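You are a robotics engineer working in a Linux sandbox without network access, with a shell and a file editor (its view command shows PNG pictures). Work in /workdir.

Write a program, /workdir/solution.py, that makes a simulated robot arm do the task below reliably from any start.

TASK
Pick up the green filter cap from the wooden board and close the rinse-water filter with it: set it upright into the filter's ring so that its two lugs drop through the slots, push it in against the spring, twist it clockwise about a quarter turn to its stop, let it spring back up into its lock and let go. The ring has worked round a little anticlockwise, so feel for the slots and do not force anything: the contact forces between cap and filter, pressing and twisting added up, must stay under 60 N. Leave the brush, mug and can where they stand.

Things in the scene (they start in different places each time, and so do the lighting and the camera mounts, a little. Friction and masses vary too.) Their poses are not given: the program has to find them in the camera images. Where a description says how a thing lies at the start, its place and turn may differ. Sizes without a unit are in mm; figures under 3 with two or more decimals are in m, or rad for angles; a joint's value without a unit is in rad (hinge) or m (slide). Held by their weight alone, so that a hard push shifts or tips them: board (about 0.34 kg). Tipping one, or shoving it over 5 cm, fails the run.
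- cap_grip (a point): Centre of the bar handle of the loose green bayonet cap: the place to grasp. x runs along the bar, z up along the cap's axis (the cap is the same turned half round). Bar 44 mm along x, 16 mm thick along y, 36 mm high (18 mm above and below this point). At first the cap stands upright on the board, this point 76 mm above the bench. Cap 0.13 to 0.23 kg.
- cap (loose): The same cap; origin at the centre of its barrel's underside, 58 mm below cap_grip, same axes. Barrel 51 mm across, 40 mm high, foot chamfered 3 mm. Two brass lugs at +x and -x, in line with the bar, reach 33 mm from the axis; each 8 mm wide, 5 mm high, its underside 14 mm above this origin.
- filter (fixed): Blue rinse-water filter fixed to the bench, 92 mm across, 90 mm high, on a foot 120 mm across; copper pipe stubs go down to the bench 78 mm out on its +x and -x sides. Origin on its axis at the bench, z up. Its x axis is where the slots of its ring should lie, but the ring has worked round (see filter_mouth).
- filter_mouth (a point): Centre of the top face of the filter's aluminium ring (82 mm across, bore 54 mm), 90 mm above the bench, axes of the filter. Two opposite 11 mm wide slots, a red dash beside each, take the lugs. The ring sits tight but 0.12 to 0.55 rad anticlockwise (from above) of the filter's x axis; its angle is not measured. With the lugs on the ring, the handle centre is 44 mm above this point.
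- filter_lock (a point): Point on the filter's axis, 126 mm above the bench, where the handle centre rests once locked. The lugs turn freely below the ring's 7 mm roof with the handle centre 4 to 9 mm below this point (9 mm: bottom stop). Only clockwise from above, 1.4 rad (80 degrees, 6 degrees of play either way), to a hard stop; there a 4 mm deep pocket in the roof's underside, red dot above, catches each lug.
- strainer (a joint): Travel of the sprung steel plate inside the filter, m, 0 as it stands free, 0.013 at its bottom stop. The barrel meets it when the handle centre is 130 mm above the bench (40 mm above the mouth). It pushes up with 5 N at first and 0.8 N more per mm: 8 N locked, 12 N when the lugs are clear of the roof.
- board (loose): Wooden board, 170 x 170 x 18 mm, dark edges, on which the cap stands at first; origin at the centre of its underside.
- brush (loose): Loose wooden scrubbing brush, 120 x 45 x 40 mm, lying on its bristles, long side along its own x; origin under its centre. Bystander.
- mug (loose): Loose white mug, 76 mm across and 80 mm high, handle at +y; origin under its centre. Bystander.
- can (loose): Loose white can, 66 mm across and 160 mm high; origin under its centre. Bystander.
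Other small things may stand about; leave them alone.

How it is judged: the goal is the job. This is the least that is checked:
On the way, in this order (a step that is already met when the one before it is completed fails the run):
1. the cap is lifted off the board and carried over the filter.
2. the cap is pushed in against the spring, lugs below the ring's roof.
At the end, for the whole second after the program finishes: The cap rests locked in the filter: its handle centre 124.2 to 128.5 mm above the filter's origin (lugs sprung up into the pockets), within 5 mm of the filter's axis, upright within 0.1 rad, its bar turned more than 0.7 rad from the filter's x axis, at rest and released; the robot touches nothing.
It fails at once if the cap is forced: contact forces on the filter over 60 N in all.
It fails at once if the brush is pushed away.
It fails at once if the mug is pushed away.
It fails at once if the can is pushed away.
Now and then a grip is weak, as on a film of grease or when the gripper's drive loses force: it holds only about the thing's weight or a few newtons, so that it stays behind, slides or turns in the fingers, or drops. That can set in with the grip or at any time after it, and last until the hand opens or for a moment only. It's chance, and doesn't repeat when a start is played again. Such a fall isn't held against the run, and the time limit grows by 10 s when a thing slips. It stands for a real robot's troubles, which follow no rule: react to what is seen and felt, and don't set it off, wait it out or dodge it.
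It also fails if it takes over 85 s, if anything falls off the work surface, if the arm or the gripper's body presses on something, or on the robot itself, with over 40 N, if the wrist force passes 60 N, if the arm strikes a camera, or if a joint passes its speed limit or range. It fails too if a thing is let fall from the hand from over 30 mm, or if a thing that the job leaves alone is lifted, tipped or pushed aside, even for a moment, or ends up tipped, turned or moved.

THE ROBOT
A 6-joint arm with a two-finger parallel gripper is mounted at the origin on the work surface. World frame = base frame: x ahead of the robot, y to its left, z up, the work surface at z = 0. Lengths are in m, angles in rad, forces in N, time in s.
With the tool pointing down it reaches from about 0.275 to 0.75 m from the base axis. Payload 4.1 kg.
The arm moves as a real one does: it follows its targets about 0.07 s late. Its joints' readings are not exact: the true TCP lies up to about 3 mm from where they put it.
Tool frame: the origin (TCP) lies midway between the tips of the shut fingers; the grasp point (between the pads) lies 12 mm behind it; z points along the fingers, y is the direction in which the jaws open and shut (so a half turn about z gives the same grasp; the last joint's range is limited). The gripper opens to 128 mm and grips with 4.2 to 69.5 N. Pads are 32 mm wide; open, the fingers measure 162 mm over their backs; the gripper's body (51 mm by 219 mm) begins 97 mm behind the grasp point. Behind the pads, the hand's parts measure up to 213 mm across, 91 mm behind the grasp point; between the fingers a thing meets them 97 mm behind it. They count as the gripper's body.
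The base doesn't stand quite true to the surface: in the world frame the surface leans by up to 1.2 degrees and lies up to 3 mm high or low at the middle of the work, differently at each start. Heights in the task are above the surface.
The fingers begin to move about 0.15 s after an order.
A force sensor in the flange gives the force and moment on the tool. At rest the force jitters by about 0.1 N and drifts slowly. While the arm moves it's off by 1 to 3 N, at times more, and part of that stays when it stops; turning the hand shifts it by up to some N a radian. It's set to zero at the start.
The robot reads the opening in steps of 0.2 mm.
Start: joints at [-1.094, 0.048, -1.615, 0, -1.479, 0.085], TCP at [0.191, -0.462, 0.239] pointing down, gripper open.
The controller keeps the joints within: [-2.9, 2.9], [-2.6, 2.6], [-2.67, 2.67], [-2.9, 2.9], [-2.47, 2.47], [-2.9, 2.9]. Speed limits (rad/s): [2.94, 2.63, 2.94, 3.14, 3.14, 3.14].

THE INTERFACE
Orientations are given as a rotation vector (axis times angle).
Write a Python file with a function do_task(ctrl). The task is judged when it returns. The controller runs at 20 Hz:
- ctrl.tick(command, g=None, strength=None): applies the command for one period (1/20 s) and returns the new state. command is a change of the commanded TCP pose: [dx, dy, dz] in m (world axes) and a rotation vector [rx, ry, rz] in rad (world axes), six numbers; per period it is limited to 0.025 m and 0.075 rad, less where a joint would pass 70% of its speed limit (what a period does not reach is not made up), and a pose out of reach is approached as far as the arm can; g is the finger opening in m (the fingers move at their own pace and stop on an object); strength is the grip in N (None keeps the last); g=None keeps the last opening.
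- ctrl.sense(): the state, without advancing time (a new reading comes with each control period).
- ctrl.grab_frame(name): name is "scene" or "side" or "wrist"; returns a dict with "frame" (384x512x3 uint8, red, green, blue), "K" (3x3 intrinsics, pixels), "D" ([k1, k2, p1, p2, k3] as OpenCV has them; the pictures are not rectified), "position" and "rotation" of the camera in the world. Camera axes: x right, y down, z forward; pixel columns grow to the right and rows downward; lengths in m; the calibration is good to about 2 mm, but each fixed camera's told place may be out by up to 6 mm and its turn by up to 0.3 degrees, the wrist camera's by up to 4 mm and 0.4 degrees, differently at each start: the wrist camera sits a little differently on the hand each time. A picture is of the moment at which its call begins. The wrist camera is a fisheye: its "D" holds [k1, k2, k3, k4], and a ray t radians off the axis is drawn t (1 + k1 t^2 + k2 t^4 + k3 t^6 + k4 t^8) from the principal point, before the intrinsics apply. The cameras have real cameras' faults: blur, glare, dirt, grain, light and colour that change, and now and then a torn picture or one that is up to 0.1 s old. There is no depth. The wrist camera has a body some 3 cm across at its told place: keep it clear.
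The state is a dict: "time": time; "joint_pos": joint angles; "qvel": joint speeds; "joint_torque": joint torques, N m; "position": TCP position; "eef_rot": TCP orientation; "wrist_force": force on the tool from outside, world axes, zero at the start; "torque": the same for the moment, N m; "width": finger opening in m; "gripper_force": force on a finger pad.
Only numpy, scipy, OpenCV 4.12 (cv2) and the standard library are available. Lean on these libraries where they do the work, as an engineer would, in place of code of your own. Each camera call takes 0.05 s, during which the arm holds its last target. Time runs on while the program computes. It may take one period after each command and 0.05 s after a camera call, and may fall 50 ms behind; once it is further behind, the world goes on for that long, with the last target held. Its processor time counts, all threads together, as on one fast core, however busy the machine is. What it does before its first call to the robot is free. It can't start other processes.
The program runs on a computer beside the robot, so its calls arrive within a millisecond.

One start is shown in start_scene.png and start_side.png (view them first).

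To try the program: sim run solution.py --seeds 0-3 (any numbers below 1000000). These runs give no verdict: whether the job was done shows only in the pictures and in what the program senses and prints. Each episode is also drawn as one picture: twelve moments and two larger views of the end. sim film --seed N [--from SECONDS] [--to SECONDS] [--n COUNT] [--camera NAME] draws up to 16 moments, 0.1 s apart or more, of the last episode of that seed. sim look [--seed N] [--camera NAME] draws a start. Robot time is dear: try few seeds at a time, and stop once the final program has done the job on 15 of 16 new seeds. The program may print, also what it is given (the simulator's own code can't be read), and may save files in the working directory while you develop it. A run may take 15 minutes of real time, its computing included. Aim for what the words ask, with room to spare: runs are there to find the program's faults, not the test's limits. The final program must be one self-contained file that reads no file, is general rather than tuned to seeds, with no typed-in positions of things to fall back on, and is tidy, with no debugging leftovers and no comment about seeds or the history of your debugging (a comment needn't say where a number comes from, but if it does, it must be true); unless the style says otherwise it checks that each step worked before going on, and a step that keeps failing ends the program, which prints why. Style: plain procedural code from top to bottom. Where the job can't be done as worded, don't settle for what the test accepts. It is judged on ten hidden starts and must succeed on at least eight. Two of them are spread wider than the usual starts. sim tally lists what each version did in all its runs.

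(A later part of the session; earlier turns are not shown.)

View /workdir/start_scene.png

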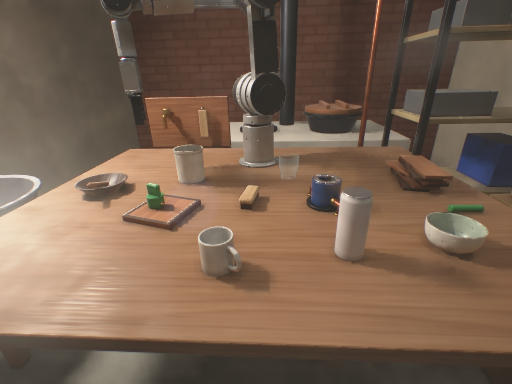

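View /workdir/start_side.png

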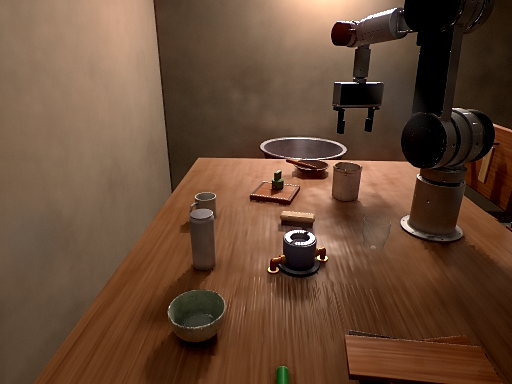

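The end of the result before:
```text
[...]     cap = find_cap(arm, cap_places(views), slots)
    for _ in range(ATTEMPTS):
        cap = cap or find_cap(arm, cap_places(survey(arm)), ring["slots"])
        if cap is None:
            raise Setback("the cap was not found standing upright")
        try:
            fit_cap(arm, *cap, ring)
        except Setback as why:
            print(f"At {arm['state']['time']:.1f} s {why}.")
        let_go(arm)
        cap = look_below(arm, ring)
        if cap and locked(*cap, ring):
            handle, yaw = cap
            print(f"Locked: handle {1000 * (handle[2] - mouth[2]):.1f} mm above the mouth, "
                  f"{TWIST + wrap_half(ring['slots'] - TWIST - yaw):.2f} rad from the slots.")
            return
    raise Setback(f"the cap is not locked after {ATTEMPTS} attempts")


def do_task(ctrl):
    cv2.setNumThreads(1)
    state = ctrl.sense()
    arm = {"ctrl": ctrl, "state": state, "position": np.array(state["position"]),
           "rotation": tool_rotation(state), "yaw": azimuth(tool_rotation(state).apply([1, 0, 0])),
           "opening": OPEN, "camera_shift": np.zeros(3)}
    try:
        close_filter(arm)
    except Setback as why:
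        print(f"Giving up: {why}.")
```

```bash
cd /workdir; sim run solution.py --seeds 200-215 | grep -v -e drawn -e printed; python3 - <<'E'
import cv2,numpy as np,glob
fs=sorted(glob.glob('/workdir/pics/film_*_2[01][0-9].png'));print(len(fs))
im=[cv2.resize(cv2.imread(f)[675:],(666,250),interpolation=cv2.INTER_AREA) for f in fs]
im+=[im[0]*0]*2
cv2.imwrite('/workdir/m.png',np.vstack([np.hstack(im[i:i+3]) for i in range(0,18,3)]))
E
```

View /workdir/m.png

```text
seed 200: ran (61.29 s, 0.69 s of it while the program computed)
  peaks (forces smoothed over 0.04 s; joint_speed as a share of its limit): {'wrist_N': 24.18, 'joint_speed': 0.54}
    At 36.1 s the lugs did not drop through the slots.
    Locked: handle 34.9 mm above the mouth, 1.47 rad from the slots.
seed 201: ran (46.64 s, 0.54 s of it while the program computed)
  peaks (forces smoothed over 0.04 s; joint_speed as a share of its limit): {'wrist_N': 22.73, 'joint_speed': 0.51}
    Locked: handle 36.7 mm above the mouth, 1.46 rad from the slots.
seed 202: ran (44.73 s, 0.68 s of it while the program computed)
  peaks (forces smoothed over 0.04 s; joint_speed as a share of its limit): {'wrist_N': 22.96, 'joint_speed': 0.53}
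    Locked: handle 35.8 mm above the mouth, 1.45 rad from the slots.
seed 203: ran (45.17 s, 0.72 s of it while the program computed)
  peaks (forces smoothed over 0.04 s; joint_speed as a share of its limit): {'wrist_N': 20.13, 'joint_speed': 0.52}
    Locked: handle 37.1 mm above the mouth, 1.46 rad from the slots.
seed 204: ran (47.58 s, 0.78 s of it while the program computed)
  peaks (forces smoothed over 0.04 s; joint_speed as a share of its limit): {'wrist_N': 22.03, 'joint_speed': 0.53}
    Locked: handle 35.8 mm above the mouth, 1.47 rad from the slots.
seed 205: ran (48.3 s, 0.75 s of it while the program computed)
  peaks (forces smoothed over 0.04 s; joint_speed as a share of its limit): {'wrist_N': 19.36, 'joint_speed': 0.51}
    Locked: handle 36.7 mm above the mouth, 1.47 rad from the slots.
seed 206: ran (45.08 s, 0.53 s of it while the program computed)
  peaks (forces smoothed over 0.04 s; joint_speed as a share of its limit): {'wrist_N': 22.76, 'joint_speed': 0.52}
    Locked: handle 35.4 mm above the mouth, 1.46 rad from the slots.
seed 207: ran (46.16 s, 0.76 s of it while the program computed)
  peaks (forces smoothed over 0.04 s; joint_speed as a share of its limit): {'wrist_N': 19.54, 'joint_speed': 0.53}
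    Locked: handle 36.4 mm above the mouth, 1.47 rad from the slots.
seed 208: ran (45.94 s, 0.64 s of it while the program computed)
  peaks (forces smoothed over 0.04 s; joint_speed as a share of its limit): {'wrist_N': 22.15, 'joint_speed': 0.53}
    Locked: handle 37.8 mm above the mouth, 1.47 rad from the slots.
seed 209: ran (45.85 s, 0.65 s of it while the program computed)
  peaks (forces smoothed over 0.04 s; joint_speed as a share of its limit): {'wrist_N': 20.33, 'joint_speed': 0.46}
    Locked: handle 34.9 mm above the mouth, 1.45 rad from the slots.
seed 210: ran (45.88 s, 0.62 s of it while the program computed)
  peaks (forces smoothed over 0.04 s; joint_speed as a share of its limit): {'wrist_N': 21.88, 'joint_speed': 0.46}
    Locked: handle 36.5 mm above the mouth, 1.47 rad from the slots.
seed 211: ran (47.03 s, 0.83 s of it while the program computed)
  peaks (forces smoothed over 0.04 s; joint_speed as a share of its limit): {'wrist_N': 22.81, 'joint_speed': 0.54}
    Locked: handle 35.7 mm above the mouth, 1.43 rad from the slots.
seed 212: ran (48.44 s, 0.39 s of it while the program computed)
  peaks (forces smoothed over 0.04 s; joint_speed as a share of its limit): {'wrist_N': 20.71, 'joint_speed': 0.55}
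    Locked: handle 35.6 mm above the mouth, 1.46 rad from the slots.
seed 213: ran (56.54 s, 0.39 s of it while the program computed)
  peaks (forces smoothed over 0.04 s; joint_speed as a share of its limit): {'wrist_N': 20.69, 'joint_speed': 0.46}
    At 21.7 s the grip was too weak to lift the cap.
    Locked: handle 37.7 mm above the mouth, 1.46 rad from the slots.
seed 214: ran (44.96 s, 0.26 s of it while the program computed)
  peaks (forces smoothed over 0.04 s; joint_speed as a share of its limit): {'wrist_N': 22.19, 'joint_speed': 0.54}
    Locked: handle 38.8 mm above the mouth, 1.47 rad from the slots.
seed 215: ran (45.21 s, 0.46 s of it while the program computed)
  peaks (forces smoothed over 0.04 s; joint_speed as a share of its limit): {'wrist_N': 19.39, 'joint_speed': 0.52}
    Locked: handle 36.9 mm above the mouth, 1.47 rad from the slots.
16 run
16
```

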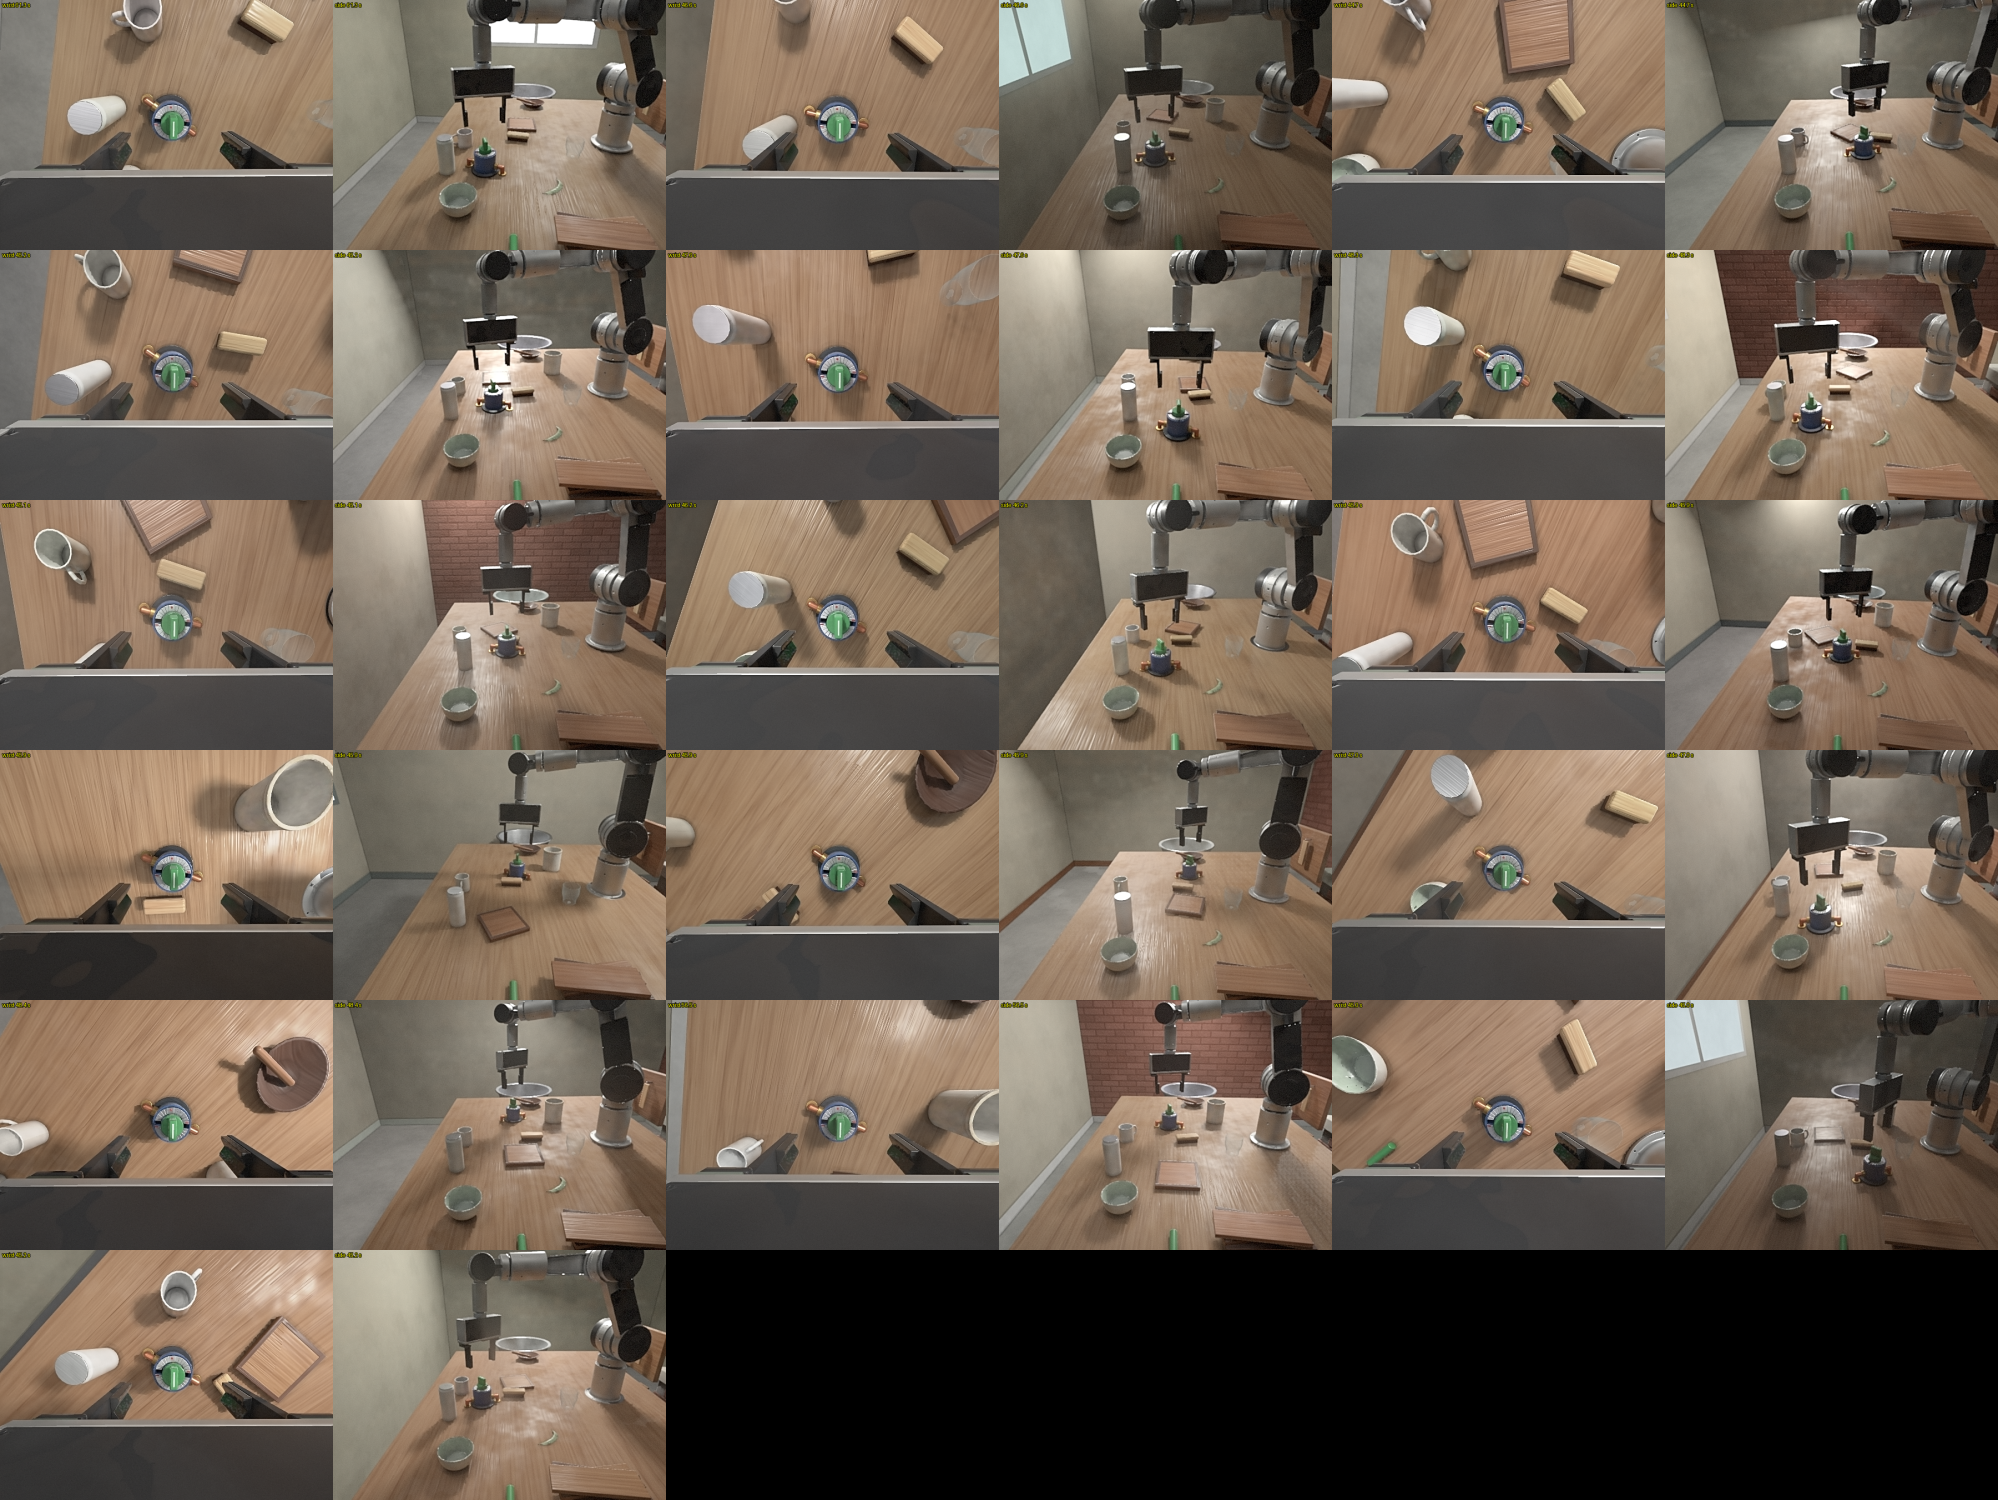

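```bash
cd /workdir; sim film --seed 200 --from 23.5 --to 37 --n 16 --camera wrist; sim tally | tail -25; rm -f dbg.py drop.py inj.py
```

```text
picture: /workdir/pics/part_1_200.png
version 1, p0.py: 2 runs, on seeds 1-2; peak wrist force 0 N, highest fall 0 mm, largest shift of a thing to be left alone 0 mm
version 2, p1.py: 5 runs, on seeds 1-5; peak wrist force 4 N, highest fall 0 mm, largest shift of a thing to be left alone 0 mm
version 3, dbg.py: 1 runs, on seeds 1; peak wrist force 23 N, highest fall 0 mm, largest shift of a thing to be left alone 0 mm
version 4, dbg.py: 6 runs, on seeds 2-7; peak wrist force 27 N, highest fall 0 mm, largest shift of a thing to be left alone 0 mm
version 5, dbg.py: 8 runs, on seeds 2,8-14; peak wrist force 23 N, highest fall 0 mm, largest shift of a thing to be left alone 0 mm
version 6, drop.py: 1 runs, on seeds 3; peak wrist force 3 N, highest fall 72 mm, largest shift of a thing to be left alone 0 mm
version 7, drop.py: 1 runs, on seeds 6; peak wrist force 3 N, highest fall 98 mm, largest shift of a thing to be left alone 0 mm
version 8, drop.py: 1 runs, on seeds 9; peak wrist force 3 N, highest fall 58 mm, largest shift of a thing to be left alone 0 mm
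version 9, drop.py: 1 runs, on seeds 3; peak wrist force 27 N, highest fall 44 mm, largest shift of a thing to be left alone 0 mm
version 10, inj.py: 1 runs, on seeds 9; peak wrist force 23 N, highest fall 0 mm, largest shift of a thing to be left alone 0 mm
version 11, dbg.py: 16 runs, on seeds 100-115; peak wrist force 24 N, highest fall 0 mm, largest shift of a thing to be left alone 0 mm
version 12, solution.py as it stands: 16 runs, on seeds 200-215; peak wrist force 24 N, highest fall 1 mm, largest shift of a thing to be left alone 0 mm
```

View /workdir/pics/part_1_200.png

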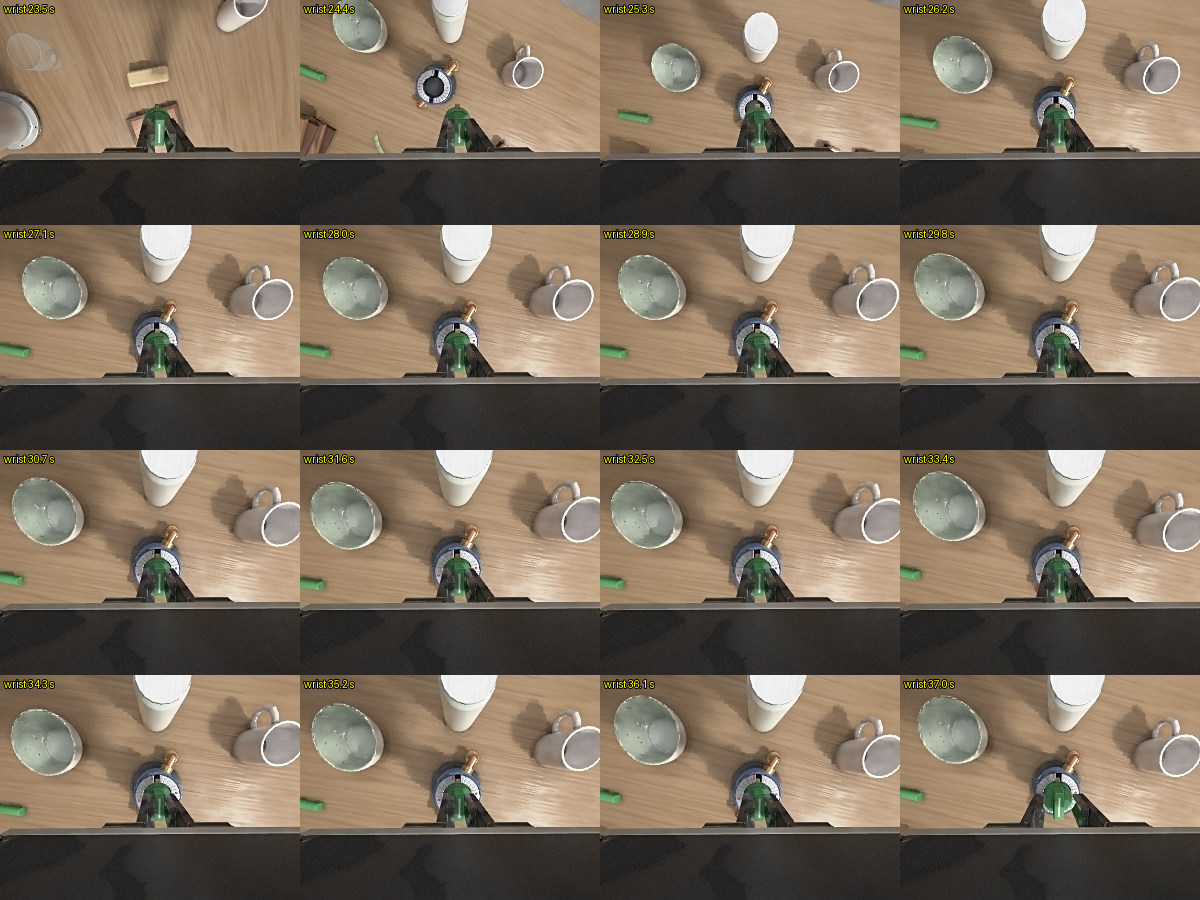

